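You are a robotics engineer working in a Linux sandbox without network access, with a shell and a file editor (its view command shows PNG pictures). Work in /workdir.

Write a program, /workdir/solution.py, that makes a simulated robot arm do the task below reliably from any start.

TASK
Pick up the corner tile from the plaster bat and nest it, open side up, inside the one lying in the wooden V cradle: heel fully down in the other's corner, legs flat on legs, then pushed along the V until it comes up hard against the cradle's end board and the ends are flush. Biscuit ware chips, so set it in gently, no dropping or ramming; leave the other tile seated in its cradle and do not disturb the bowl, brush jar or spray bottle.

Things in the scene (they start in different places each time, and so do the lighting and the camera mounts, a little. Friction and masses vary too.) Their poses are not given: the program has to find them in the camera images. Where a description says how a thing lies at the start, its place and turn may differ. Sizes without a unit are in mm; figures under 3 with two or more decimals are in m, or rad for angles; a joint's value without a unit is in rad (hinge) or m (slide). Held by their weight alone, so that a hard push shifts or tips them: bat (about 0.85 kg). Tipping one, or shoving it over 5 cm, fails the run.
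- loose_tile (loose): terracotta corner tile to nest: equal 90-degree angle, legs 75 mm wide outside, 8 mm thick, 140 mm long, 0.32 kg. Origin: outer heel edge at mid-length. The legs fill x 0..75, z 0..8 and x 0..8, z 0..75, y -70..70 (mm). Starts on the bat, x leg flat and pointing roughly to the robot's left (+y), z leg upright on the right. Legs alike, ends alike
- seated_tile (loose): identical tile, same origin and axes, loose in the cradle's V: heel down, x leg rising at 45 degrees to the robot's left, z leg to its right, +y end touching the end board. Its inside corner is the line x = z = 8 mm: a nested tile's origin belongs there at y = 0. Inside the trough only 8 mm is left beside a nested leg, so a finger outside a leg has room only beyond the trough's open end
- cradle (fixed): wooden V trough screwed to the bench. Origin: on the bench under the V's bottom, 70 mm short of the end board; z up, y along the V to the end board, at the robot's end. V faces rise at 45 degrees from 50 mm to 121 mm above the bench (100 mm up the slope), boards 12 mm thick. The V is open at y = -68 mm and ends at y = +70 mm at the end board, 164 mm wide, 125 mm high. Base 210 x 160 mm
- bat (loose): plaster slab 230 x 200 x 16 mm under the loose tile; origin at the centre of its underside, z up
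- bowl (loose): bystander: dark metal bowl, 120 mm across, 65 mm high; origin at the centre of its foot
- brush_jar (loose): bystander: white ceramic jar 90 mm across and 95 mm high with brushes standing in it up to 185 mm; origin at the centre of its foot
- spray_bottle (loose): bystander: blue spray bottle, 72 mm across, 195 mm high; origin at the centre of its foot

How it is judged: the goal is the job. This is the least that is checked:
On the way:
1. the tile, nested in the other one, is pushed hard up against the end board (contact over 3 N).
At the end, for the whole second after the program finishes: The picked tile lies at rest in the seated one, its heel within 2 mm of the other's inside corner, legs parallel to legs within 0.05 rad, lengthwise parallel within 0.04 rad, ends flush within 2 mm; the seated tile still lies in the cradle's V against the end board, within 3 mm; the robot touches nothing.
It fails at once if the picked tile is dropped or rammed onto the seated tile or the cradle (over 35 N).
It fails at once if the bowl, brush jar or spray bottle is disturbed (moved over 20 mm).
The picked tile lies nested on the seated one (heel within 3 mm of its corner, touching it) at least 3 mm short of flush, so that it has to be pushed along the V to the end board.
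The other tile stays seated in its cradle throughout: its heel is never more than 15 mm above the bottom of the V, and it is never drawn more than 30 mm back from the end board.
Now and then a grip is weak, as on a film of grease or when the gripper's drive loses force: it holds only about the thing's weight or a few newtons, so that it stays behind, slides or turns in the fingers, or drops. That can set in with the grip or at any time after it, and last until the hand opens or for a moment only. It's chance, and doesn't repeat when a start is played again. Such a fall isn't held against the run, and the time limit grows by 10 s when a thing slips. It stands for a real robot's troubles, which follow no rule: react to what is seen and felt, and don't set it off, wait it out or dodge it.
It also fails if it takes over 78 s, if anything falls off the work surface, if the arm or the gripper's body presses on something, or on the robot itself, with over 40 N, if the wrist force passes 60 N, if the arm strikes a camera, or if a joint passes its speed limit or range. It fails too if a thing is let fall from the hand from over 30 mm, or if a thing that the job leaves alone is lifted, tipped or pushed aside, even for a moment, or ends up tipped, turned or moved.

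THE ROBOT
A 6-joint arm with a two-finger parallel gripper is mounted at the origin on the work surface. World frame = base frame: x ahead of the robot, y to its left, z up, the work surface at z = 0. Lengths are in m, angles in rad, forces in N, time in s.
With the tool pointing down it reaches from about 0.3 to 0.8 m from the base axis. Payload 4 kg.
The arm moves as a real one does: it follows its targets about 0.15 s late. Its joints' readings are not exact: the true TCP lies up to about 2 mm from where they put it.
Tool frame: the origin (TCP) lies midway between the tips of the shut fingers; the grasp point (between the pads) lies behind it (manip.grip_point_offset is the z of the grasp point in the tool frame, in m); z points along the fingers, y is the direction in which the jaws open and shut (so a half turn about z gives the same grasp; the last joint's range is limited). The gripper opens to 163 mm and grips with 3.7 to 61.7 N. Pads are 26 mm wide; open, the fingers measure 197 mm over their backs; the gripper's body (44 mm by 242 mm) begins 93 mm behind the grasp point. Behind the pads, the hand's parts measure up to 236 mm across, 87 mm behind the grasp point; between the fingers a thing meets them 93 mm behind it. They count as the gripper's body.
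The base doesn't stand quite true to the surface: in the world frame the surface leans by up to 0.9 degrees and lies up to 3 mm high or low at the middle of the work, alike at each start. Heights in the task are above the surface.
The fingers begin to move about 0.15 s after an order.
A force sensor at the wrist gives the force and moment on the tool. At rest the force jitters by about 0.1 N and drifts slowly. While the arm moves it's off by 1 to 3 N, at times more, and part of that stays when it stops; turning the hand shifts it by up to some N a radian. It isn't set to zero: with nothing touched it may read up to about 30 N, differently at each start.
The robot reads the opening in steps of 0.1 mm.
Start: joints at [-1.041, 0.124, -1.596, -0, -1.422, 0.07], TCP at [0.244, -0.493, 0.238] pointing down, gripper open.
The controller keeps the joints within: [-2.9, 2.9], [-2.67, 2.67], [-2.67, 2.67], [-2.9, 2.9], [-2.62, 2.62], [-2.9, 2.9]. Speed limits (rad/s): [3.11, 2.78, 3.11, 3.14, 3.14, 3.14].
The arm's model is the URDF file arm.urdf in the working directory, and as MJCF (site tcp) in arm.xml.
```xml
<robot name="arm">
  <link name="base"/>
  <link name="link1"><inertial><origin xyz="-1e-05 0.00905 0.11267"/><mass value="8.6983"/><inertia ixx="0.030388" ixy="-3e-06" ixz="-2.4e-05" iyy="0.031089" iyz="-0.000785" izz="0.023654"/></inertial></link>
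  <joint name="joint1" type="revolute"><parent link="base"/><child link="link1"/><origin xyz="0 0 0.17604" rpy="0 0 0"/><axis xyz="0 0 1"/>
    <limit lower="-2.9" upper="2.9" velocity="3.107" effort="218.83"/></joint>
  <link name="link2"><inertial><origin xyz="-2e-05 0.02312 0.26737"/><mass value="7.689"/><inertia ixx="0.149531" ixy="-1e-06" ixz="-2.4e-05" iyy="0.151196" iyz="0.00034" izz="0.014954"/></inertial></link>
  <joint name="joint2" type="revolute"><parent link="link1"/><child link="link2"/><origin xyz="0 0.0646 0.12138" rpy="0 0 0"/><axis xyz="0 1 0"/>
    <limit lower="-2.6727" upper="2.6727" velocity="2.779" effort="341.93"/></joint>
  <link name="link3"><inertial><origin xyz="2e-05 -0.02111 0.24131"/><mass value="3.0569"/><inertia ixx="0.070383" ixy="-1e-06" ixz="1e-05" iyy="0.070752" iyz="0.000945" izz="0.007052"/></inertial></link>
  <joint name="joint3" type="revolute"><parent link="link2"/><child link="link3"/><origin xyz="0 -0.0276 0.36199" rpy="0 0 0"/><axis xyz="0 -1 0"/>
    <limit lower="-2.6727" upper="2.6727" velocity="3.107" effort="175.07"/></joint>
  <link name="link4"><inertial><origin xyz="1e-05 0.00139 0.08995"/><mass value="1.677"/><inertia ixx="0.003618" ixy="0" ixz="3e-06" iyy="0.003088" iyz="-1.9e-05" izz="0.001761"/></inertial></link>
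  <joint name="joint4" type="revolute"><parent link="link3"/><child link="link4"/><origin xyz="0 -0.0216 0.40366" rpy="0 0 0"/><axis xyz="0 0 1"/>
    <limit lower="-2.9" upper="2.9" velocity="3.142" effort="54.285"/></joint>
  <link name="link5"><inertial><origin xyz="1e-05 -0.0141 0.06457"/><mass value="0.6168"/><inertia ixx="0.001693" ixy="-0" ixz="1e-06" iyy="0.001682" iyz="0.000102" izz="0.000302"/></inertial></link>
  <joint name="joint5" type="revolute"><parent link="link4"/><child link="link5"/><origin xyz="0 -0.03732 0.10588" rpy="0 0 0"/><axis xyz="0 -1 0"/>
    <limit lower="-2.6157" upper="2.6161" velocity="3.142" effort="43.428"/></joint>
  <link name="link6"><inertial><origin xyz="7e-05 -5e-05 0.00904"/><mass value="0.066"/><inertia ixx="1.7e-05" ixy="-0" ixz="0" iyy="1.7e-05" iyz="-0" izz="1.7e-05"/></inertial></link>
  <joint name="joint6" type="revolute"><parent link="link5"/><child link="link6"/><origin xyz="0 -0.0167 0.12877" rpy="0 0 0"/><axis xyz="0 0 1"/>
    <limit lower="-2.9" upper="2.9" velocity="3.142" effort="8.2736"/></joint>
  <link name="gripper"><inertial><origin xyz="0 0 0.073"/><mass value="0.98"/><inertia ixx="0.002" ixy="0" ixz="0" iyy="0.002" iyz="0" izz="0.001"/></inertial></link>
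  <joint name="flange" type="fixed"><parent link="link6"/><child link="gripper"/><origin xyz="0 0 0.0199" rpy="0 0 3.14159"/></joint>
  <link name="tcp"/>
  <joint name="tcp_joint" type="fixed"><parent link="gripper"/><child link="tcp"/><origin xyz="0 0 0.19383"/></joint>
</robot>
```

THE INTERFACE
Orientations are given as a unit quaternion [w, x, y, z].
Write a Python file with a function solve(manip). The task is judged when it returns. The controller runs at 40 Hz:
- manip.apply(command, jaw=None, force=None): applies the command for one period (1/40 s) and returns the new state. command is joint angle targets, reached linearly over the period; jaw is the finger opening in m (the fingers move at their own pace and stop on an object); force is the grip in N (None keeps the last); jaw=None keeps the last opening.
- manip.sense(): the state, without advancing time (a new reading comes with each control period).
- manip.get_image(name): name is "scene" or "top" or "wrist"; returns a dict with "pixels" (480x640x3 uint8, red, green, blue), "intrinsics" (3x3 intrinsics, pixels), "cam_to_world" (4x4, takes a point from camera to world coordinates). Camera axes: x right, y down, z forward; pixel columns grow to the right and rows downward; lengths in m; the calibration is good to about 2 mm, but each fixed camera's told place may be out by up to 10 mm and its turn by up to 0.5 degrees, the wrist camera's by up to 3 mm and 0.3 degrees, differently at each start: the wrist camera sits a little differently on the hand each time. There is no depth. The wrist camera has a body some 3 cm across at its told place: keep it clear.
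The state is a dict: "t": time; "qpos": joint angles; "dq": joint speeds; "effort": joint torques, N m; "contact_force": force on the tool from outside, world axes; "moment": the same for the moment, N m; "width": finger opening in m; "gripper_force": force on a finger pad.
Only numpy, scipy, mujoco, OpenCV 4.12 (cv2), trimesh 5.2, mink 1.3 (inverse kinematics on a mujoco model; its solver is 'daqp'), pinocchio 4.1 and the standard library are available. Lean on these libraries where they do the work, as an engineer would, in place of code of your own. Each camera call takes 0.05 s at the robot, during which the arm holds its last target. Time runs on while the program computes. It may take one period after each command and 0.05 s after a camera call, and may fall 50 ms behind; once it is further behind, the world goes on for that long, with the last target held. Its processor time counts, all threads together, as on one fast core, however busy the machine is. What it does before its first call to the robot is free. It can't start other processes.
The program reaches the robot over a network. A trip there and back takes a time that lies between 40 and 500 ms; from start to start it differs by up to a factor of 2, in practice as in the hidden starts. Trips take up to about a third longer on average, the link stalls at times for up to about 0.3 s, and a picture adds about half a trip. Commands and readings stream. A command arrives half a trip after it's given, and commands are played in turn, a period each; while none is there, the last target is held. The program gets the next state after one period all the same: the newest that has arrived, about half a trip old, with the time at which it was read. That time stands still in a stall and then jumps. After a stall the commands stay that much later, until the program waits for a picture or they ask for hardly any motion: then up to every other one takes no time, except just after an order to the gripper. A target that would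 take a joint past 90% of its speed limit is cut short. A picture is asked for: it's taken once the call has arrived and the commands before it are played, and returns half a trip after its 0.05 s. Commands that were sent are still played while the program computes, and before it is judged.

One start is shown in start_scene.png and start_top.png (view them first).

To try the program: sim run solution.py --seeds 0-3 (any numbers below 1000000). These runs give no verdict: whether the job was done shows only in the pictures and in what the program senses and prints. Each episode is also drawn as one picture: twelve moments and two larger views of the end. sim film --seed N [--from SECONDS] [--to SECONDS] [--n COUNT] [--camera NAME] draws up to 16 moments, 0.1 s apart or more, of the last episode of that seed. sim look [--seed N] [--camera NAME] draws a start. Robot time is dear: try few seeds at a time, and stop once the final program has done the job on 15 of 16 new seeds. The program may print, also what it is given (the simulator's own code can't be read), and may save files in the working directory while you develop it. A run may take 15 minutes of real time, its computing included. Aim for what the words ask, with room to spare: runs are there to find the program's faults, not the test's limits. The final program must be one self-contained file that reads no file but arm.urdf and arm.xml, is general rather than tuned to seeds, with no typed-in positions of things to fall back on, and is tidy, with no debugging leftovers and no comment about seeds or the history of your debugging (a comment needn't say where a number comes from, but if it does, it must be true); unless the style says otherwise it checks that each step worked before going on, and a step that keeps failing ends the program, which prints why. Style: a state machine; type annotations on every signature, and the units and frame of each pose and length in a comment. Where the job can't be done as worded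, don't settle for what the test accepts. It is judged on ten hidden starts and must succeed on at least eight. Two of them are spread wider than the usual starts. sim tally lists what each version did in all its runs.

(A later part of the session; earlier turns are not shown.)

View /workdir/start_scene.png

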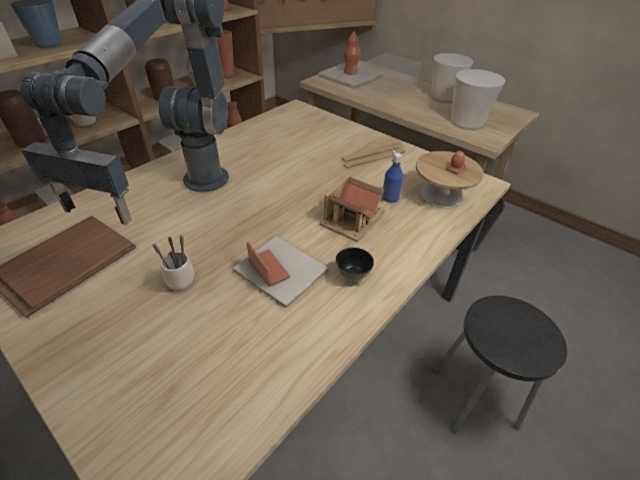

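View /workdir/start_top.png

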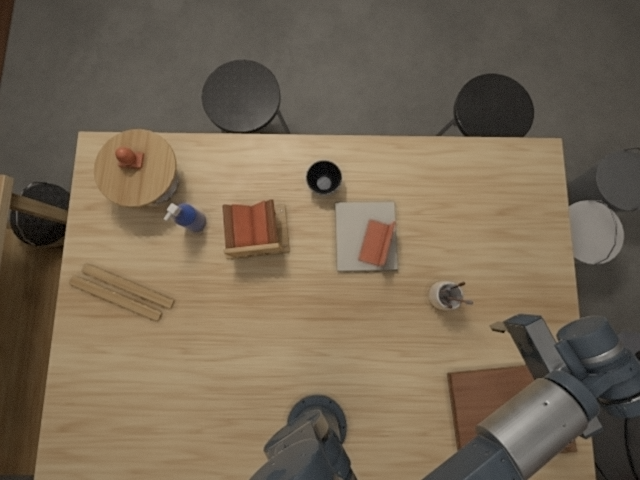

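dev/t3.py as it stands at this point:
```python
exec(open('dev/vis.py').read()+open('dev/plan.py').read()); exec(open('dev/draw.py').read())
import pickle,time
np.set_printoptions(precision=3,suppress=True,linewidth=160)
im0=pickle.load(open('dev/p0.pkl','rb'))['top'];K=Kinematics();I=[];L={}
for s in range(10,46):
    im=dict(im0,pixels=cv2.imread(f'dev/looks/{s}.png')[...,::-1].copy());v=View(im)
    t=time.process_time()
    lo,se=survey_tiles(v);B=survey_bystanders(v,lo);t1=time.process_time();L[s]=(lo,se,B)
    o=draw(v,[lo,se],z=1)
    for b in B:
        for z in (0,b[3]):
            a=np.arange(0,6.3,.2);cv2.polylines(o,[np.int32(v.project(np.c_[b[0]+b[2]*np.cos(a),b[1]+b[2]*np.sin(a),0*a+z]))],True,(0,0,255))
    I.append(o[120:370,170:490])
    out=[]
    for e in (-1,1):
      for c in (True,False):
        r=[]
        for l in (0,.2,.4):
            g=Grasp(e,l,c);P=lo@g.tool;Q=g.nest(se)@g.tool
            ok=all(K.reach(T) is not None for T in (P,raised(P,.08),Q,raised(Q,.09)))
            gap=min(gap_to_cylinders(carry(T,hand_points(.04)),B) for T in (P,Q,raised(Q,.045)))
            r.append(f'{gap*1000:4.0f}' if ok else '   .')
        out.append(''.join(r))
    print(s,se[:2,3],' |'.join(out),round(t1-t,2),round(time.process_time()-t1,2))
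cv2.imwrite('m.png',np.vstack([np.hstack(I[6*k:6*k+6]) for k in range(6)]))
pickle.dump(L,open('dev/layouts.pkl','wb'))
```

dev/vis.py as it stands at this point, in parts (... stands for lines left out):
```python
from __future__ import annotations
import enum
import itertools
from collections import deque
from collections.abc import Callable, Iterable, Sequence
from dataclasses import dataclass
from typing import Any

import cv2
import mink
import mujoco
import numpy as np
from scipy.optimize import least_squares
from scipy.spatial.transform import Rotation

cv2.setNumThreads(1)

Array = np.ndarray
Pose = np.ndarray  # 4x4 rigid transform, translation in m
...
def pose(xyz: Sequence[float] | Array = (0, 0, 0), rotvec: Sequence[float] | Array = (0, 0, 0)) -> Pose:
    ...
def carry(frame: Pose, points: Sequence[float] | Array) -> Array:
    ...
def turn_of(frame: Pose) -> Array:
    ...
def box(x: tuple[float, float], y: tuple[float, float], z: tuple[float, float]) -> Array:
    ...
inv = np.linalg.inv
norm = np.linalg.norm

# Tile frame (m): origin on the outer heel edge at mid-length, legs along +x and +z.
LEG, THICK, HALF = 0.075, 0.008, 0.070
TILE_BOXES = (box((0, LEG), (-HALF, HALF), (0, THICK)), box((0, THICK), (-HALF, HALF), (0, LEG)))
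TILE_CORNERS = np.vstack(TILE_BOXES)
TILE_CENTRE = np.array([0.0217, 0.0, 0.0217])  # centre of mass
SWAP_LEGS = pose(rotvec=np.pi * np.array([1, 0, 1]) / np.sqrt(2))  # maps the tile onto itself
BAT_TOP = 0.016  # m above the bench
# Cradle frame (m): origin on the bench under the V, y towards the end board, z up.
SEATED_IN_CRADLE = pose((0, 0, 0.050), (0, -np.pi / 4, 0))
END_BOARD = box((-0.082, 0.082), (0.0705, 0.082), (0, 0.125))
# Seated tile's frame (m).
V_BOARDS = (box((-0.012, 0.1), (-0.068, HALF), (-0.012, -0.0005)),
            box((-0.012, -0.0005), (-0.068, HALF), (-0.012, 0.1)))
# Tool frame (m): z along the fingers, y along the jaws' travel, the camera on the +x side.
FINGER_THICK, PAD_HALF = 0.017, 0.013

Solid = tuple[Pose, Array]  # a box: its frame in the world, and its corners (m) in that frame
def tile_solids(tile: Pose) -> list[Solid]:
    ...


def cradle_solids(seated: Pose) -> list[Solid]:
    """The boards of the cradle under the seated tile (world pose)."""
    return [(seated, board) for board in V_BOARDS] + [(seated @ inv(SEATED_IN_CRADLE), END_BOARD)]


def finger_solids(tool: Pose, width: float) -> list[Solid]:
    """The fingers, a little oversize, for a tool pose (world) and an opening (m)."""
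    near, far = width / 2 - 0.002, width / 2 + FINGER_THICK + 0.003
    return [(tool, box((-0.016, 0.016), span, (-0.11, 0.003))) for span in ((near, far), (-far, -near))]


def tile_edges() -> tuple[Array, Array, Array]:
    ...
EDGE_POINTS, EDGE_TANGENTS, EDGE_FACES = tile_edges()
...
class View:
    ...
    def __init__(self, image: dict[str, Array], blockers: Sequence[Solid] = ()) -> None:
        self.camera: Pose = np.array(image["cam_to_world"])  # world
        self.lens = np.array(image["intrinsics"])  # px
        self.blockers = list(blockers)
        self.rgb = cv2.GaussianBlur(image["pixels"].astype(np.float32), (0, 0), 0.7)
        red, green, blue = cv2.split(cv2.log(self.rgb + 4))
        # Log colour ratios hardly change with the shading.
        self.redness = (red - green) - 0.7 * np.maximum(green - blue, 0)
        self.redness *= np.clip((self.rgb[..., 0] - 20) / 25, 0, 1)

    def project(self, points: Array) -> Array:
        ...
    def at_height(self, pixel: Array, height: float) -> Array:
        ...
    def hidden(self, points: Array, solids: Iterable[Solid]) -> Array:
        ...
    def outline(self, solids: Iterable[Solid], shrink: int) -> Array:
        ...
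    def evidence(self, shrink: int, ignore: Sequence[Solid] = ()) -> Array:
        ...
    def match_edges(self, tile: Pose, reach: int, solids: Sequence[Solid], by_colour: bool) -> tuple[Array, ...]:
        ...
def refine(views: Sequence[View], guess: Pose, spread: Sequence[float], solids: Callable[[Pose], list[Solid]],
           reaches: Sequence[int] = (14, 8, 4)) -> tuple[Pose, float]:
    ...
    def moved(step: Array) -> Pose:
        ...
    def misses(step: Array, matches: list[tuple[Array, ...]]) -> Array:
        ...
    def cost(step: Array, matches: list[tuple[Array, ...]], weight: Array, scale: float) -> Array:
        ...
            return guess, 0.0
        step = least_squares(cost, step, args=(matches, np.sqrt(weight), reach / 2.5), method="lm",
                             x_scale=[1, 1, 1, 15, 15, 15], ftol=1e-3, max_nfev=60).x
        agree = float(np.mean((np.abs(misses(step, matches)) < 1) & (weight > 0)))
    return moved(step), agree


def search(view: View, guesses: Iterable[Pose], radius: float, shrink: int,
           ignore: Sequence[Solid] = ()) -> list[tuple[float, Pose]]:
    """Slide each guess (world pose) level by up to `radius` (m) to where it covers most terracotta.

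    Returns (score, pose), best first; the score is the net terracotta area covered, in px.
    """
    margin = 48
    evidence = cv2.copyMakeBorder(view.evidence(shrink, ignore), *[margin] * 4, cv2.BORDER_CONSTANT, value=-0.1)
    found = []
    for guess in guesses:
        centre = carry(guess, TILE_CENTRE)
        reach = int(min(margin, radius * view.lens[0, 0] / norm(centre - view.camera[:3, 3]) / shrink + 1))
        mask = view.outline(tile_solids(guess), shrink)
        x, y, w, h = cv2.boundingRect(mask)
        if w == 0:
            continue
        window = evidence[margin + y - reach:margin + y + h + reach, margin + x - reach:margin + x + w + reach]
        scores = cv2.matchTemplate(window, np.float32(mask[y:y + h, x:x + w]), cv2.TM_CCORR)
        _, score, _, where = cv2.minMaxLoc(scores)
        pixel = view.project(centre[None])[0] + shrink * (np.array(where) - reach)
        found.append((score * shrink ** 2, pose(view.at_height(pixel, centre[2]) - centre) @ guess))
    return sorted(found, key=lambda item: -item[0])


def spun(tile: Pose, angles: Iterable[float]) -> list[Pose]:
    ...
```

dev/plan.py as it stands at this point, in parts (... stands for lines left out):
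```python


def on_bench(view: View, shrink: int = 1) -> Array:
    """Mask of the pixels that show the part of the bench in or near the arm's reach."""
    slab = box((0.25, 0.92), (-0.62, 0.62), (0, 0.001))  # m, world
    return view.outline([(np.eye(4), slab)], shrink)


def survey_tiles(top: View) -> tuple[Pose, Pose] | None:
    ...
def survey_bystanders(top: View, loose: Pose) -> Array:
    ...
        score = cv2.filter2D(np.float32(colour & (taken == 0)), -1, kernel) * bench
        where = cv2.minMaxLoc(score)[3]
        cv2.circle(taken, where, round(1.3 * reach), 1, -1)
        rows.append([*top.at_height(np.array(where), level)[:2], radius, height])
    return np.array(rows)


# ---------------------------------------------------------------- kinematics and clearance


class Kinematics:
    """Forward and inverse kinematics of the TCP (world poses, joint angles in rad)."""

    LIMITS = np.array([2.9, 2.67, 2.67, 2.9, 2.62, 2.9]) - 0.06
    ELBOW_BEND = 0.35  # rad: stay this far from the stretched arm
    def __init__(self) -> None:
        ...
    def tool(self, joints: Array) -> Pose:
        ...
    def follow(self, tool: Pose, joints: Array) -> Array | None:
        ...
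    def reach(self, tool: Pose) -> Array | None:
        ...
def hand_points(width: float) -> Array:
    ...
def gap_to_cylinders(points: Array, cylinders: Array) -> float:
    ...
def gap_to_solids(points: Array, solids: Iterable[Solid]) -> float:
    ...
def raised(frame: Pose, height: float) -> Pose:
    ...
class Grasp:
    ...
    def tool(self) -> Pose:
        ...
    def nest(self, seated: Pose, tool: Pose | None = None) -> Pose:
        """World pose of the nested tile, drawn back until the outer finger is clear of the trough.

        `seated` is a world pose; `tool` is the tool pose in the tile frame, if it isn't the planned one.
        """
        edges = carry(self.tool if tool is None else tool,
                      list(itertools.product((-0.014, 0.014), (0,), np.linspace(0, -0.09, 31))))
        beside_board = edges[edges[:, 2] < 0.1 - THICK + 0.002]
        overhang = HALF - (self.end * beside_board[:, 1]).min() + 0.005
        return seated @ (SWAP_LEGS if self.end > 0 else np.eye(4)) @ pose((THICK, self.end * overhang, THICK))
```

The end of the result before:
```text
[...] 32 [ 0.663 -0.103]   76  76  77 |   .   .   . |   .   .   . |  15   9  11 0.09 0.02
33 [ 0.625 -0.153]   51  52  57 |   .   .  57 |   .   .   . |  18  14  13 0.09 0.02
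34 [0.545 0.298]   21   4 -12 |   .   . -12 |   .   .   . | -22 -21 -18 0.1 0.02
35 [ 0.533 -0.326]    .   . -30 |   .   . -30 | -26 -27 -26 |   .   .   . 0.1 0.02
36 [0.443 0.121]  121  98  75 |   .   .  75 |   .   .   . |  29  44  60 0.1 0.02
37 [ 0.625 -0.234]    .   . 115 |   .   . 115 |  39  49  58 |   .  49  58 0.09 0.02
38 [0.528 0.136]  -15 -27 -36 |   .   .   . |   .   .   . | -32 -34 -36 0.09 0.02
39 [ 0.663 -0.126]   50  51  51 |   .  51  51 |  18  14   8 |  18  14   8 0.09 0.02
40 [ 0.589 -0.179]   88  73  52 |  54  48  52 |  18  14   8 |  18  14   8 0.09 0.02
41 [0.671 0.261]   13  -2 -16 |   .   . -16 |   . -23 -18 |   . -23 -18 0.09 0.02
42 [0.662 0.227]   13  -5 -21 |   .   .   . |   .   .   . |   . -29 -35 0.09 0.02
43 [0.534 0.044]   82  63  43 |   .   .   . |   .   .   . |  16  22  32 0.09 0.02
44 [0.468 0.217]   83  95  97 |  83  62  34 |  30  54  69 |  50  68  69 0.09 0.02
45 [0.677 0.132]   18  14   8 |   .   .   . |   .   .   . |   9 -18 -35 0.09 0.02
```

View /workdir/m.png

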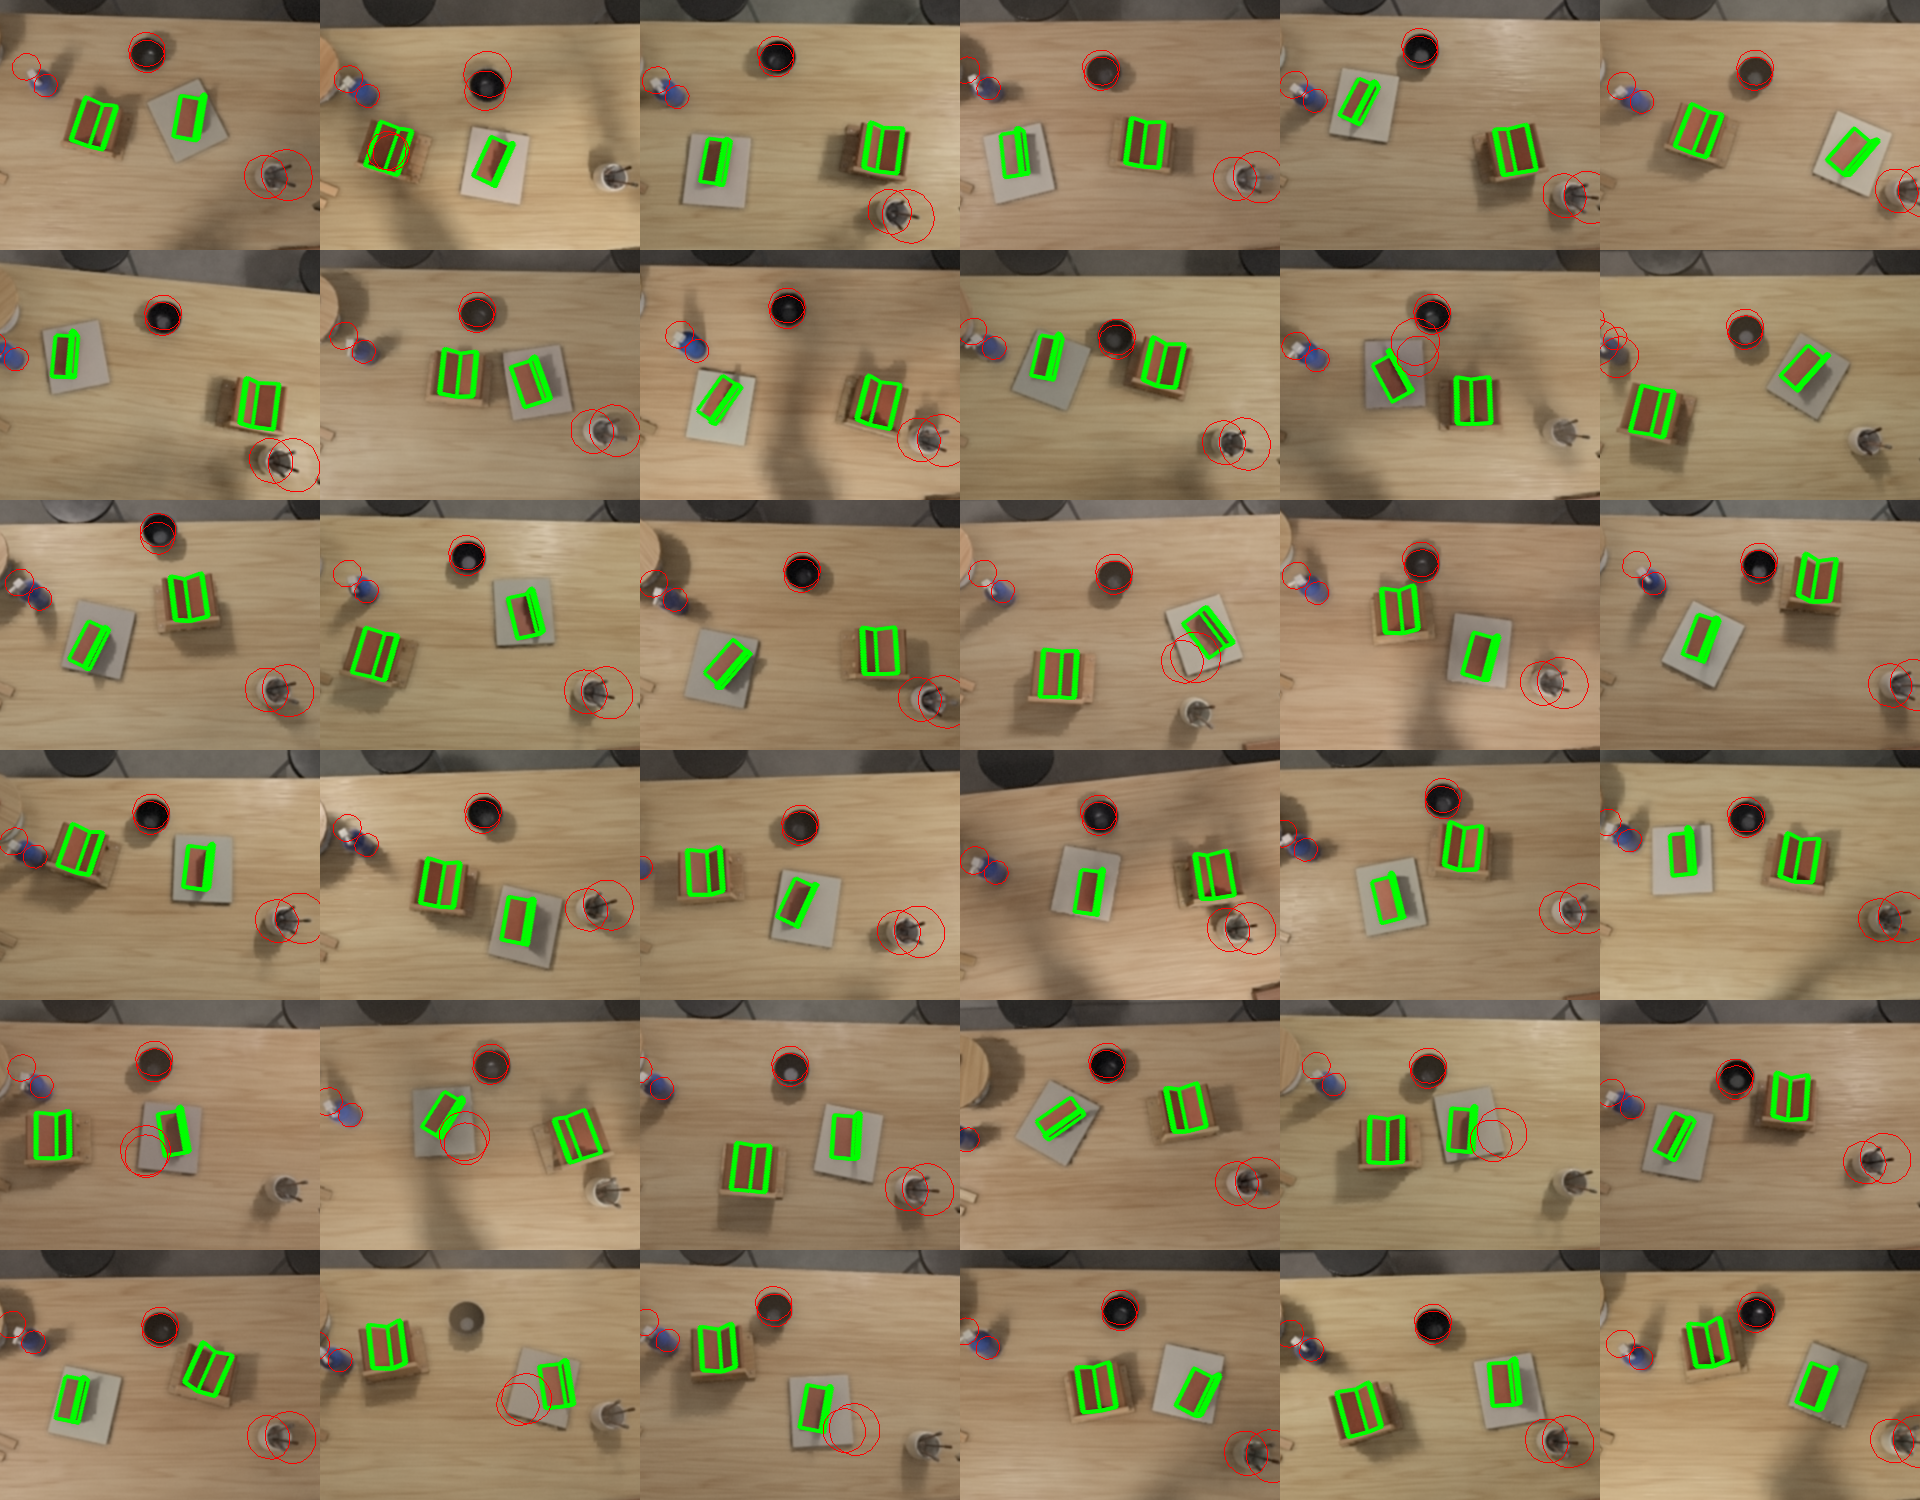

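```bash
cd /workdir; python - <<'E'
s=open('dev/vis.py').read()
a=s.index("def search(");b=s.index("def spun(")
s=s[:a]+'''def search(view: View, evidence: Array, guesses: Iterable[Pose], radius: float,
           shape: Sequence[Array] = TILE_BOXES) -> list[tuple[float, Pose]]:
    """Slide each guess (world pose of `shape`) level by up to `radius` (m) to where it covers most evidence.

    Returns (score, pose), best first; the score is the net area covered, in px.
    """
    shrink, margin = len(view.rgb) // len(evidence), 64
    evidence = cv2.copyMakeBorder(evidence, *[margin] * 4, cv2.BORDER_CONSTANT, value=-0.1)
    found = []
    for guess in guesses:
        centre = carry(guess, np.vstack(shape).mean(0))
        reach = int(min(margin, radius * view.lens[0, 0] / norm(centre - view.camera[:3, 3]) / shrink + 1))
        mask = view.outline([(guess, corners) for corners in shape], shrink)
        x, y, w, h = cv2.boundingRect(mask)
        if w == 0:
            continue
        window = evidence[margin + y - reach:margin + y + h + reach, margin + x - reach:margin + x + w + reach]
        scores = cv2.matchTemplate(window, np.float32(mask[y:y + h, x:x + w]), cv2.TM_CCORR)
        _, score, _, where = cv2.minMaxLoc(scores)
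        pixel = view.project(centre[None])[0] + shrink * (np.array(where) - reach)
        found.append((score * shrink ** 2, pose(view.at_height(pixel, centre[2]) - centre) @ guess))
    return sorted(found, key=lambda item: -item[0])


'''+s[b:]
s=s.replace("BAT_TOP = 0.016  # m above the bench\n","BAT_TOP = 0.016  # m above the bench\nBAT = box((-0.115, 0.115), (-0.1, 0.1), (0, BAT_TOP))  # m, bat frame\n")
s=s.replace("# Seated tile's frame (m).","CRADLE = (box((-0.085, 0.085), (-0.07, 0.082), (0, 0.125)), box((-0.105, 0.105), (-0.08, 0.08), (0, 0.015)))\n# Seated tile's frame (m).")
s=s.replace("def finger_solids",'''def cradle_hull(seated: Pose) -> list[Solid]:
    """Boxes that enclose the cradle under the seated tile (world pose)."""
    return [(seated @ inv(SEATED_IN_CRADLE), corners) for corners in CRADLE]


def finger_solids''')
s=s.replace("""        self.redness *= np.clip((self.rgb[..., 0] - 20) / 25, 0, 1)
""","""        self.redness *= np.clip((self.rgb[..., 0] - 20) / 25, 0, 1)
        self.warmth = red - blue  # near 0 on plaster and ceramic, well above on wood
""")
open('dev/vis.py','w').write(s)
s=open('dev/plan.py').read()
a=s.index("def on_bench(");b=s.index("# ---------------------------------------------------------------- kinem")
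s=s[:a]+'''def in_reach(view: View) -> Array:
    """Mask of the pixels that show the part of the bench in or near the arm's reach."""
    return view.outline([(np.eye(4), box((0.25, 0.92), (-0.62, 0.62), (0, 0.001)))], 1)


def survey_tiles(top: View) -> tuple[Pose, Pose] | None:
    """Rough world poses of the loose and the seated tile: the one with plaster round it is loose."""
    evidence = top.evidence(1)
    mask = np.uint8(evidence > 0) & in_reach(top)
    count, labels, stats, centres = cv2.connectedComponentsWithStats(mask)
    blobs = [i for i in range(1, count)
             if stats[i, cv2.CC_STAT_AREA] > 300 and norm(top.at_height(centres[i], 0.05)[:2]) < 0.85]
    if len(blobs) < 2:
        return None
    blobs = sorted(blobs, key=lambda i: -top.redness[labels == i].mean())[:2]
    rims = {i: cv2.dilate(np.uint8(labels == i), np.ones((15, 15), np.uint8)) > mask for i in blobs}
    blobs.sort(key=lambda i: np.percentile(top.warmth[rims[i]], 25))
    found = []
    for i, rest, turn in zip(blobs, (pose((0, 0, BAT_TOP)), SEATED_IN_CRADLE), (1.4, 0.8)):
        guess = pose((*top.at_height(centres[i], 0.05)[:2], 0), (0, 0, np.pi / 2)) @ rest
        found.append(search(top, evidence, spun(guess, np.arange(-turn, turn, 0.05)), 0.06)[0][1])
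    return found[0], found[1]


def survey_others(top: View, loose: Pose, seated: Pose) -> tuple[Pose, Array]:
    """The bat's world pose, and rows of (x, y, radius, height), m, world: cylinders round the bystanders."""
    bench = in_reach(top)
    level = top.rgb[..., 1] / np.median(top.rgb[..., 1][bench > 0])
    grey = np.clip((0.65 - top.warmth / np.median(top.warmth[bench > 0])) * 5, -1, 1)
    plaster = np.where(top.outline(tile_solids(loose), 1) > 0, 1, np.minimum(grey, (level - 0.4) * 5))
    guesses = [pose((*carry(loose, TILE_CENTRE)[:2], 0), (0, 0, yaw)) for yaw in np.arange(0, np.pi, 0.1)]
    bat = search(top, np.float32(plaster), guesses, 0.09, [BAT])[0][1]
    taken = top.outline([(bat, BAT * 1.1), cradle_hull(seated)[0]], 1)
    kinds = (  # colour; then, in m: radius and height of the coloured part, keep-out radius and height
        (np.clip(-top.warmth * 3 - 0.3, 0, 1), 0.036, 0.065, 0.040, 0.195),  # spray bottle
        (np.clip((0.7 - level) * 3, 0, 1) * (top.redness < 0.15), 0.060, 0.050, 0.060, 0.065),  # bowl
        (np.clip(grey + 0.5, 0, 1), 0.045, 0.070, 0.070, 0.185))  # brush jar
    rows = []
    for colour, size, middle, radius, height in kinds:
        reach = round(size * top.lens[0, 0] / (top.camera[2, 3] - middle))
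        kernel = np.zeros((4 * reach + 1,) * 2, np.float32)
        for scale, weight in ((1.8, -0.6), (1.25, 0.0), (1.0, 1.0)):
            cv2.circle(kernel, (2 * reach,) * 2, round(scale * reach), weight, -1)
        where = cv2.minMaxLoc(cv2.filter2D(np.float32(colour * (taken == 0)), -1, kernel) * bench)[3]
        x, y, _ = top.at_height(np.array(where), middle)
        taken |= top.outline([(pose((x, y, 0)), box((-radius, radius), (-radius, radius), (0, height)))], 1)
        rows.append([x, y, radius, height])
    return bat, np.array(rows)


'''+s[b:]
s=s.replace("min() + 0.005","min() + 0.006")
open('dev/plan.py','w').write(s)
s=open('dev/t3.py').read()
s=s.replace("B=survey_bystanders(v,lo)","bat,B=survey_others(v,lo,se)").replace("(lo,se,B)","(lo,se,B,bat)").replace("    for b in B:","    cv2.polylines(o,[np.int32(v.project(carry(bat,BAT[[1,3,7,5]])))],True,(255,0,0))\n    for b in B:").replace("    print(s,","    0 and print(s,")
open('dev/t3.py','w').write(s)
E
python dev/t3.py
```

View /workdir/m.png

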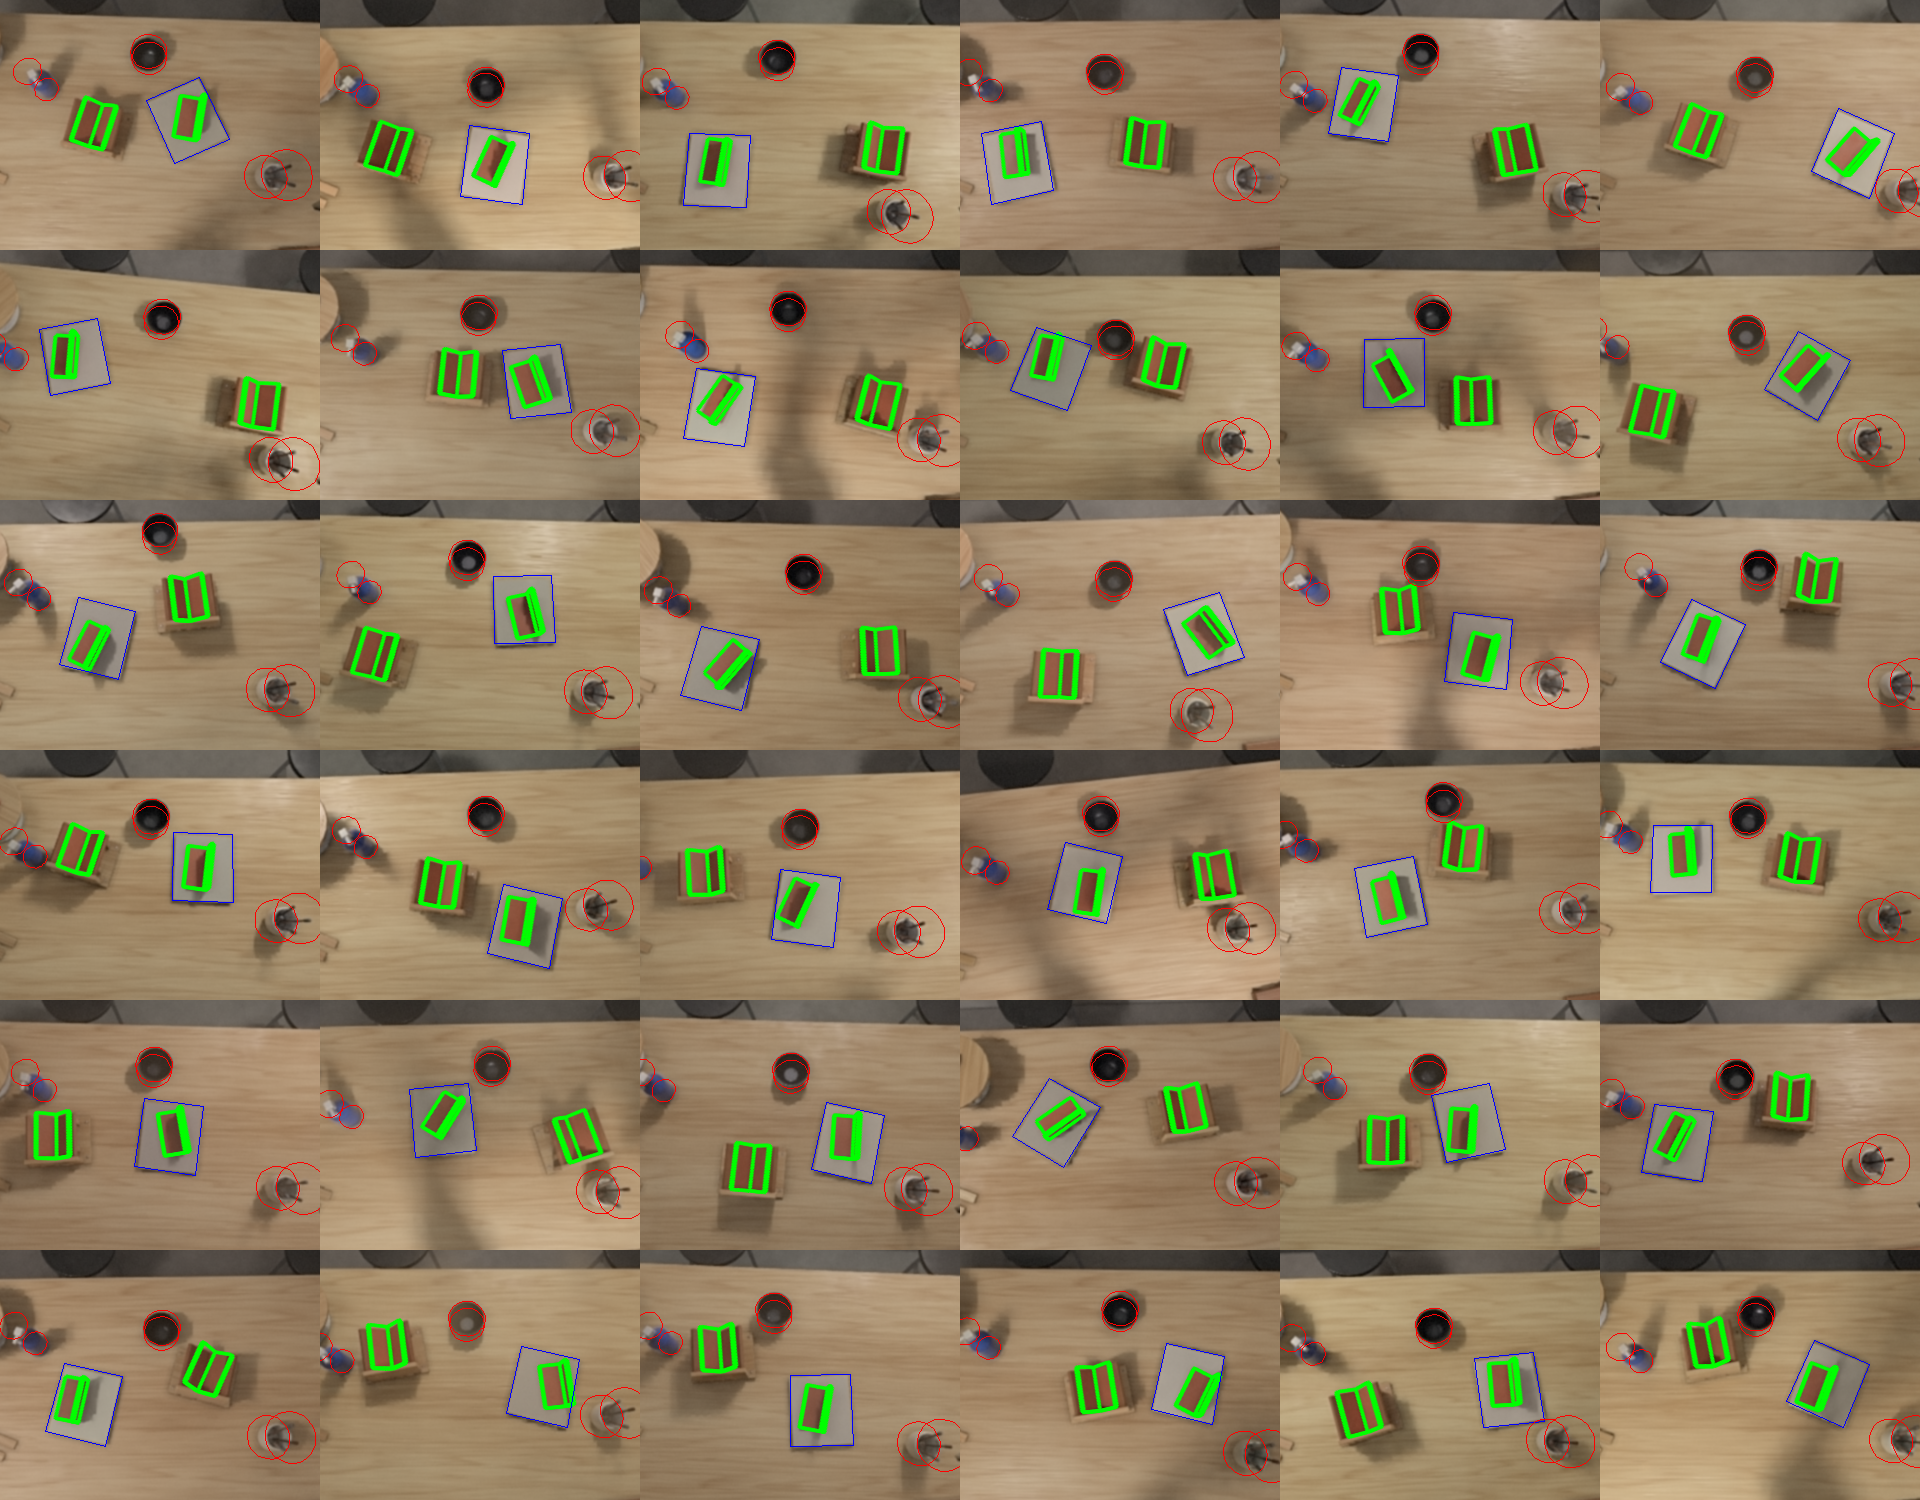

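```bash
cd /workdir; cat > dev/arm.py <<'E'


# ---------------------------------------------------------------- the link to the robot

RATE = 40  # Hz
WIDE, AJAR = 0.163, 0.044  # m: jaw openings for looking and for straddling a leg
GRIP = 55.0  # N


class StepFailed(Exception):
    """A step can't be carried out."""


def eased(share: float) -> float:
    """Minimum-jerk progress for a share of the time, both 0..1."""
    return share ** 3 * (10 - 15 * share + 6 * share ** 2)


class Arm:
    """Streams targets to the robot and keeps its recent readings, which arrive late."""

    def __init__(self, manip: Any) -> None:
        self.kin = Kinematics()
        self.manip = manip
        self.state = manip.sense()
        self.recent = deque([self.state], maxlen=10)
        self.joints = np.array(self.state["qpos"])  # rad, the last target
        self.jaw, self.grip = WIDE, GRIP  # m, N
        self.mount: Pose = inv(self.target) @ manip.get_image("wrist")["cam_to_world"]  # camera in the tool frame

    @property
    def target(self) -> Pose:
        """World pose last asked of the tool."""
        return self.kin.tool(self.joints)

    @property
    def position(self) -> Array:
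        """World position (m) of the TCP in the newest reading."""
        return self.kin.tool(np.array(self.state["qpos"]))[:3, 3]

    def load(self, count: int = 8) -> Array:
        """Force (N) and moment (N m) at the wrist in world axes, averaged over the newest readings."""
        return np.mean([np.r_[s["contact_force"], s["moment"]] for s in list(self.recent)[-count:]], axis=0)

    def send(self, joints: Array) -> None:
        self.joints = joints
        self.state = self.manip.apply(joints, jaw=self.jaw, force=self.grip)
        if self.state["t"] > self.recent[-1]["t"]:
            self.recent.append(self.state)

    def send_tool(self, tool: Pose) -> None:
        joints = self.kin.follow(tool, self.joints)
        if joints is None or np.abs(joints - self.joints).max() > 2.5 / RATE:
            raise StepFailed("a straight move left the arm's reach")
        self.send(joints)

    def hold(self, seconds: float) -> None:
        for _ in range(round(seconds * RATE)):
            self.send(self.joints)

    def settle(self) -> None:
        """Hold until the readings show the arm standing at its target (2 s at the most)."""
        self.hold(0.2)
        for _ in range(2 * RATE):
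            path = np.array([s["qpos"] for s in self.recent])[-6:]
            if np.abs(path[-1] - self.joints).max() < 0.003 and np.ptp(path, axis=0).max() < 0.0003:
                return
            self.send(self.joints)

    def look(self, name: str = "wrist") -> View:
        """A picture, taken once the arm has stopped."""
        self.hold(0.4)
        image = self.manip.get_image(name)
        self.hold(0.1)
        blockers = finger_solids(image["cam_to_world"] @ inv(self.mount), self.state["width"])
        return View(image, blockers if name == "wrist" else ())

    def glide(self, goal: Pose, speed: float, stop: Callable[[], bool] = bool) -> bool:
        """Move straight to a world pose at a mean `speed` (m/s); False if `stop` cut the move short."""
        start = self.target
        shift, turn = goal[:3, 3] - start[:3, 3], turn_of(goal @ inv(start))
        steps = int(RATE * max(0.3, norm(shift) / speed, norm(turn) / 0.5, 1.6 * np.sqrt(norm(shift))))
        for i in range(1, steps + 1):
            share = eased(i / steps)
            self.send_tool(pose(start[:3, 3] + share * shift, share * turn) @ pose(-start[:3, 3]) @ start)
            if stop():
                return False
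        return True

    def creep(self, direction: Array, limit: float, lead: float, felt: Callable[[], bool]) -> float | None:
        """Feel along a world direction; returns the distance (m) at contact, or None after `limit` (m).

        The target never runs more than `lead` (m) ahead of the readings, which bounds the force
        at contact however slow the link is.
        """
        start, origin = self.target, self.position
        asked = 0.0
        while asked < limit:
            gone = float((self.position - origin) @ direction)
            if felt():
                return gone
            asked += np.clip(gone + lead - asked, 0.2 * lead / RATE, 2.5 * lead / RATE)
            self.send_tool(pose(asked * direction) @ start)
        return None

    def travel(self, goal: Array, gap: Callable[[Pose], float], stop: Callable[[], bool] = bool) -> bool:
        """Swing to joint angles (rad) in the lowest arc that keeps clear; False if `stop` cut it short.

        `gap` gives the clearance (m) for a world pose of the tool.
        """
        start = self.joints
        ends = [(tool[:3, 3], gap(tool)) for tool in (self.target, self.kin.tool(goal))]

        def spare(joints: Array) -> float:
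            tool = self.kin.tool(joints)
            return gap(tool) - min(0.04, *(clear + 0.2 * norm(tool[:3, 3] - spot) for spot, clear in ends))

        arcs = []
        for lift in (0.0, 0.1, 0.2, 0.35, 0.5, 0.75):  # rad at the shoulder
            up = np.array([0, -lift, 0, 0, 0, 0])
            arc = BPoly(np.array([start, start, start + up, goal + up, goal, goal])[:, None], [0, 1])
            arcs.append((min(spare(joints) for joints in arc(np.linspace(0.04, 0.96, 20))), arc))
            if arcs[-1][0] > -0.003:
                break
        margin, arc = max(arcs, key=lambda item: item[0])
        if margin < -0.025:
            raise StepFailed("there is no clear path for the hand")
        shares = np.linspace(0, 1, 40)
        seconds = max(0.4, (np.abs(arc(shares, 1)) / [1.2, 1.2, 1.4, 1.8, 1.8, 2.2]).max(),
                      np.sqrt((np.abs(arc(shares, 2)) / [2.5, 2.5, 3, 5, 5, 6]).max()))
        for joints in arc(np.linspace(0, 1, int(seconds * RATE) + 1)[1:]):
            self.send(joints)
            if stop():
                return False
        return True
E
sed -i 's/^from scipy.optimize/from scipy.interpolate import BPoly\nfrom scipy.optimize/' dev/vis.py
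cat > dev/job.py <<'E'


# ---------------------------------------------------------------- the job

HOVER = 0.095  # m above the grasp and above the nest
GRASPS = [Grasp(end, lean, out) for end in (-1, 1) for lean in (0.0, 0.2, 0.4) for out in (True, False)]
LEVEL = (0.02, 0.02, 0.01, 0.012, 0.012, 0.1)  # m, rad: trust in the pose of a tile lying level


class State(enum.Enum):
    SURVEY = enum.auto()
    PLAN = enum.auto()
    SIGHT_CRADLE = enum.auto()
    SIGHT_TILE = enum.auto()
    PICK = enum.auto()
    CARRY = enum.auto()
    SET_DOWN = enum.auto()
    RELEASE = enum.auto()
    INSPECT = enum.auto()
    PUSH = enum.auto()
    DONE = enum.auto()


def nothing(_: Pose) -> list[Solid]:
    return []


class Job:
    def __init__(self, manip: Any) -> None:
        self.arm = Arm(manip)
        self.grasp = None
        self.sighted_with = None
        self.tile_sighted = False
        self.pushed = False

    def say(self, text: str) -> None:
        print(f"{self.arm.state['t']:5.1f} s  {text}")

    def free_gap(self, width: float, held: Pose | None = None) -> Callable[[Pose], float]:
        points = hand_points(width)
        solids = cradle_hull(self.seated)
        if held is None:
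            solids += tile_solids(self.tile)
        else:
            points = np.vstack([points, carry(held, EDGE_POINTS[::4])])

        def gap(tool: Pose) -> float:
            world = carry(tool, points)
            return min(gap_to_cylinders(world, self.bystanders), gap_to_solids(world, solids), world[:, 2].min())
        return gap

    def vantage(self, hover: Pose, tile: Pose) -> Array:
        gap = self.free_gap(WIDE)
        along = np.r_[tile[:2, 1], 0] / norm(tile[:2, 1])
        options = []
        for height, part in itertools.product((0.0, 0.04, 0.08, 0.13), (1.0, 0.7)):
            tool = raised(hover, height)
            camera = tool @ self.arm.mount
            slide = part * ((carry(tile, TILE_CENTRE) - camera[:3, 3]) @ camera[:3, 1]) / (along @ camera[:3, 1])
            tool = pose(slide * along) @ tool
            joints = self.arm.kin.reach(tool)
            if joints is not None:
                options.append((min(gap(tool), 0.03), joints))
                if options[-1][0] >= 0.03:
                    break
        if not options:
            raise StepFailed("no viewpoint is in reach")
        return max(options, key=lambda option: option[0])[1]

    def look_from(self, hover: Pose, tile: Pose) -> View:
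        joints = self.vantage(hover, tile)
        self.arm.jaw = WIDE
        self.arm.travel(joints, self.free_gap(WIDE))
        return self.arm.look()

    def survey(self) -> State:
        top = View(self.arm.manip.get_image("top"))
        tiles = survey_tiles(top)
        if tiles is None:
            raise StepFailed("the top camera doesn't show two tiles")
        self.tile, self.seated = tiles
        self.bat, self.bystanders = survey_others(top, *tiles)
        return State.PLAN

    def merit(self, grasp: Grasp) -> float:
        pick, nest = self.tile @ grasp.tool, grasp.nest(self.seated)
        place = nest @ grasp.tool
        joints = [self.arm.kin.reach(tool) for tool in (pick, raised(pick, HOVER), raised(place, HOVER), place)]
        if any(q is None for q in joints):
            return -np.inf
        hand = hand_points(AJAR)
        tall = self.bystanders[:, 3] > 0.1
        points = np.vstack([carry(raised(tool, h), hand) for tool in (pick, place) for h in (0, HOVER / 2)] + [carry(nest, EDGE_POINTS)])
        gap = min(gap_to_cylinders(points, self.bystanders[tall]), gap_to_cylinders(points, self.bystanders[~tall]) + 0.02,
                  gap_to_solids(carry(pick, hand), cradle_hull(self.seated)) + 0.02)
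        return min(gap, 0.04) - 0.02 * grasp.lean - 0.004 * np.abs(joints[2] - joints[1]).max() + 0.008 * (grasp == self.grasp)

    def plan(self) -> State:
        merits = {grasp: self.merit(grasp) for grasp in GRASPS}
        self.grasp = max(GRASPS, key=merits.get)
        self.say(f"{self.grasp} {merits[self.grasp]:.3f}")
        if merits[self.grasp] < -0.03:
            raise StepFailed("no grasp is in reach and clear of the bystanders")
        if self.sighted_with != (self.grasp.end, self.grasp.camera_out):
            return State.SIGHT_CRADLE
        return State.PICK if self.tile_sighted else State.SIGHT_TILE

    def sight_cradle(self) -> State:
        view = self.look_from(raised(self.grasp.nest(self.seated) @ self.grasp.tool, HOVER), self.seated)
        guess = search(view, view.evidence(4), spun(self.seated, np.arange(-0.2, 0.21, 0.05)), 0.04)[0][1]
        seated, agree = refine([view], guess, LEVEL, cradle_solids)
        self.say(f"seated {seated[:3,3]} {agree:.2f}")
        if agree < 0.4:
            raise StepFailed("the seated tile isn't recognised")
        if self.sighted_with is None:
            shift = (seated - self.seated)[:2, 3]
            self.bystanders[:, :2] += shift
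            self.tile[:2, 3] += shift
            self.bat[:2, 3] += shift
        self.seated, self.sighted_with = seated, (self.grasp.end, self.grasp.camera_out)
        return State.PLAN

    def sight_tile(self) -> State:
        view = self.look_from(raised(self.tile @ self.grasp.tool, HOVER), self.tile)
        guess = search(view, view.evidence(4), spun(self.tile, np.arange(-0.25, 0.26, 0.05)), 0.04)[0][1]
        tile, agree = refine([view], guess, LEVEL, nothing)
        self.say(f"tile {tile[:3,3]} {agree:.2f} {tile[2,:2]}")
        if agree < 0.4:
            raise StepFailed("the loose tile isn't recognised")
        self.tile, self.tile_sighted = tile, True
        return State.PLAN

    def pick(self) -> State:
        arm = self.arm
        pick = self.tile @ self.grasp.tool
        arm.jaw = AJAR
        arm.travel(arm.kin.reach(raised(pick, 0.05)), self.free_gap(WIDE))
        arm.glide(pick, 0.07)
        arm.settle()
        self.say(f"at pick {arm.load()}")
        arm.jaw, arm.grip = 0.0, 15
        for _ in range(80):
            arm.hold(0.025)
            if arm.state["gripper_force"] > 8: break
        arm.grip = GRIP
        arm.hold(0.3)
        self.say(f"gripped {arm.load()} {arm.state['width']} {arm.state['gripper_force']}")
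        arm.glide(raised(pick, 0.025), 0.05)
        view = arm.look()
        tool = view.camera @ inv(arm.mount)
        tile, agree = refine([view], tool @ inv(self.grasp.tool), (0.005,) * 3 + (0.015,) * 3, nothing)
        self.held = inv(tool) @ tile
        d = self.grasp.tool @ self.held
        self.say(f"lifted {arm.load()} {arm.state['width']} {arm.state['gripper_force']} {agree:.2f} {d[:3,3]*1000} {turn_of(d)}")
        if agree < 0.4:
            raise StepFailed("lost")
        return State.CARRY

    def carry(self) -> State:
        arm = self.arm
        place = self.grasp.nest(self.seated, inv(self.held)) @ inv(self.held)
        arm.travel(arm.kin.reach(raised(place, HOVER)), self.free_gap(THICK, self.held))
        view = arm.look()
        tool = view.camera @ inv(arm.mount)
        tile, agree = refine([view], tool @ self.held, (0.002,) * 3 + (0.015,) * 3, nothing, ())
        d = inv(self.held) @ inv(tool) @ tile
        self.held = inv(tool) @ tile
        self.say(f"hover {arm.load()} {arm.state['width']} {arm.state['gripper_force']} {agree:.2f} {d[:3,3]*1000} {turn_of(d)}")
        if agree < 0.4:
            raise StepFailed("lost")
        return State.SET_DOWN

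    def set_down(self) -> State:
        arm = self.arm
        nest = self.grasp.nest(self.seated, inv(self.held))
        gap = 0.005
        arm.glide(nest @ pose((gap, 0, gap)) @ inv(self.held), 0.06)
        for axis in (2, 0):
            arm.settle()
            rest, start, direction = arm.load(), arm.target, -nest[:3, axis]
            gone = arm.creep(direction, 0.012, 0.001, lambda: (rest - arm.load(2))[:3] @ direction > 2.5)
            self.say(f"touch {axis} {gone}")
            arm.hold(0.8)
            if gone is None:
                raise StepFailed("no contact")
            arm.glide(pose((gone - 0.0003) * direction) @ start, 0.01)
        arm.hold(0.5)
        self.tile = nest
        return State.RELEASE

    def release(self) -> State:
        arm = self.arm
        arm.grip = 5
        arm.hold(0.3)
        for jaw in np.linspace(THICK, 0.02, 20):
            arm.jaw = jaw
            arm.hold(0.025)
        arm.hold(0.3)
        self.say("released")
        arm.glide(arm.target @ pose((0, 0, -0.045)), 0.08)
        arm.glide(raised(arm.target, 0.03), 0.08)
        return State.INSPECT

    def pusher(self, tile: Pose) -> Pose:
        """Tool pose (world) with the shut fingers against the overhanging end of a nested tile (world pose)."""
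        trough = tile @ inv(SEATED_IN_CRADLE) @ pose((0, 0, 0.05))
        lean = 0.2
        return trough @ pose((0, -HALF, 0.027), (-lean, 0, 0)) @ pose((0, -PAD_HALF, -0.010)) @ pose(rotvec=(0, 0, -np.pi / 2)) @ pose(rotvec=(np.pi, 0, 0))

    def inspect(self) -> State:
        arm = self.arm
        if self.tile[:3, 1] @ self.seated[:3, 1] < 0:
            self.tile = self.tile @ SWAP_LEGS
        view = self.look_from(raised(self.pusher(self.tile), HOVER), self.tile)
        tile, agree = refine([view], self.tile, LEVEL, lambda _: cradle_solids(self.seated))
        d = inv(self.seated) @ tile
        self.say(f"inspect {agree:.2f} {d[:3,3]*1000} {turn_of(d)}")
        self.tile = tile
        return State.DONE if self.pushed else State.PUSH

    def push(self) -> State:
        arm = self.arm
        along = self.seated[:3, 1]
        overhang = -(inv(self.seated) @ self.tile)[1, 3]
        touch = self.pusher(self.tile)
        start = pose(-0.012 * along) @ touch
        arm.jaw, arm.grip = 0.0, 40
        arm.travel(arm.kin.reach(raised(start, 0.07)), self.free_gap(WIDE))
        arm.glide(start, 0.08)
        arm.settle()
        rest = arm.load()
        self.say(f"push {overhang}")
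        arm.glide(pose((overhang - 0.006) * along) @ touch, 0.025)
        arm.settle()
        self.say(f"slid {arm.load() - rest}")
        gone = arm.creep(along, 0.014, 0.001, lambda: (rest - arm.load(2))[:3] @ along > 11)
        self.say(f"stop {gone} {arm.load(2) - rest}")
        arm.hold(0.8)
        arm.glide(pose(-0.012 * along) @ arm.target, 0.03)
        arm.glide(raised(arm.target, 0.07), 0.1)
        self.tile = pose(overhang * along) @ self.tile
        self.pushed = True
        return State.INSPECT

    def run(self) -> None:
        state = State.SURVEY
        while state is not State.DONE:
            self.say(state.name)
            try:
                state = getattr(self, state.name.lower())()
            except StepFailed as why:
                self.say(f"stopped: {why}")
                return


def solve(manip: Any) -> None:
    Job(manip).run()
E
cat > dev/rec.py <<'E'


import pickle, time
np.set_printoptions(precision=3, suppress=True, linewidth=170)
class Rec:
    def __init__(s, m): s.m=m; s.log=[]; s.ims=[]
    def sense(s): return s.m.sense()
    def apply(s, q, jaw=None, force=None):
        st=s.m.apply(q,jaw=jaw,force=force); s.log.append((q,jaw,force,st)); return st
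    def get_image(s,n):
        im=s.m.get_image(n); s.ims.append((n,im,s.m.sense())); return im
_solve=solve
def solve(manip):
    r=Rec(manip)
    try: _solve(r)
    finally:
        f=f'dev/rec/{int(time.time()*100)%10**7}.pkl'; pickle.dump((r.log,r.ims),open(f,'wb')); print(f)
E
mkdir -p dev/rec; cat > dev/build.sh <<'E'
cd /workdir; cat dev/vis.py dev/plan.py dev/arm.py dev/job.py > solution.py; cat solution.py dev/rec.py > dev/trial.py
E
sh dev/build.sh; sim run dev/trial.py --seeds 2
```

```text
seed 2: ran (36.49 s, 0.18 s of it while the program computed)
  peaks (forces smoothed over 0.04 s; joint_speed as a share of its limit): {'wrist_N': 20.82, 'joint_speed': 0.48}
  printed:
      0.0 s  SURVEY
      0.0 s  PLAN
      0.0 s  Grasp(end=-1, lean=0.0, camera_out=True) 0.037
      0.0 s  SIGHT_CRADLE
      3.2 s  seated [0.603 0.197 0.038] 0.56
      3.2 s  PLAN
      3.2 s  Grasp(end=-1, lean=0.0, camera_out=True) 0.045
      3.2 s  SIGHT_TILE
      5.1 s  tile [ 0.572 -0.119  0.016] 0.83 [-0.009 -0.01 ]
      5.1 s  PLAN
      5.1 s  Grasp(end=-1, lean=0.0, camera_out=True) 0.045
      5.1 s  PICK
      7.0 s  at pick [-0.652  0.135 -7.3    0.11   0.039 -0.009]
      8.0 s  gripped [-0.224  0.658 -8.621  0.359 -0.014 -0.086] 0.0078000000000000005 54.95257794857025
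      9.3 s  lifted [ -0.456  -0.182 -11.105   0.12   -0.159  -0.007] 0.0078000000000000005 54.98122215270996 0.72 [-1.201  0.765 -2.738] [ 0.003  0.    -0.004]
      9.3 s  CARRY
     11.9 s  hover [ -0.264  -1.213 -11.233  -1.194   0.106  -0.001] 0.0078000000000000005 55.01141667366028 0.61 [-0.473 -0.075 -0.48 ] [0.003 0.002 0.003]
     11.9 s  SET_DOWN
     14.3 s  touch 2 4.167264759224119e-05
     19.9 s  touch 0 0.0014132100271134
     21.6 s  RELEASE
     22.7 s  released
     23.6 s  INSPECT
     25.6 s  inspect 0.86 [  8.131 -39.275  17.355] [-0.001  0.015 -0.003]
     25.6 s  PUSH
     28.0 s  push 0.03927549194634439
     30.3 s  slid [ 7.065 -3.332 -1.824 -0.607 -1.327  0.078]
     31.2 s  stop 0.00013334010983663772 [10.6   -3.938 -3.371 -0.655 -1.962  0.134]
     33.0 s  INSPECT
     35.0 s  inspect 0.86 [ 8.498 -4.254 17.292] [-0.002  0.015 -0.001]
    dev/rec/1426983.pkl
seed 2 drawn, picture: /workdir/pics/film_4_2.png
1 run
```

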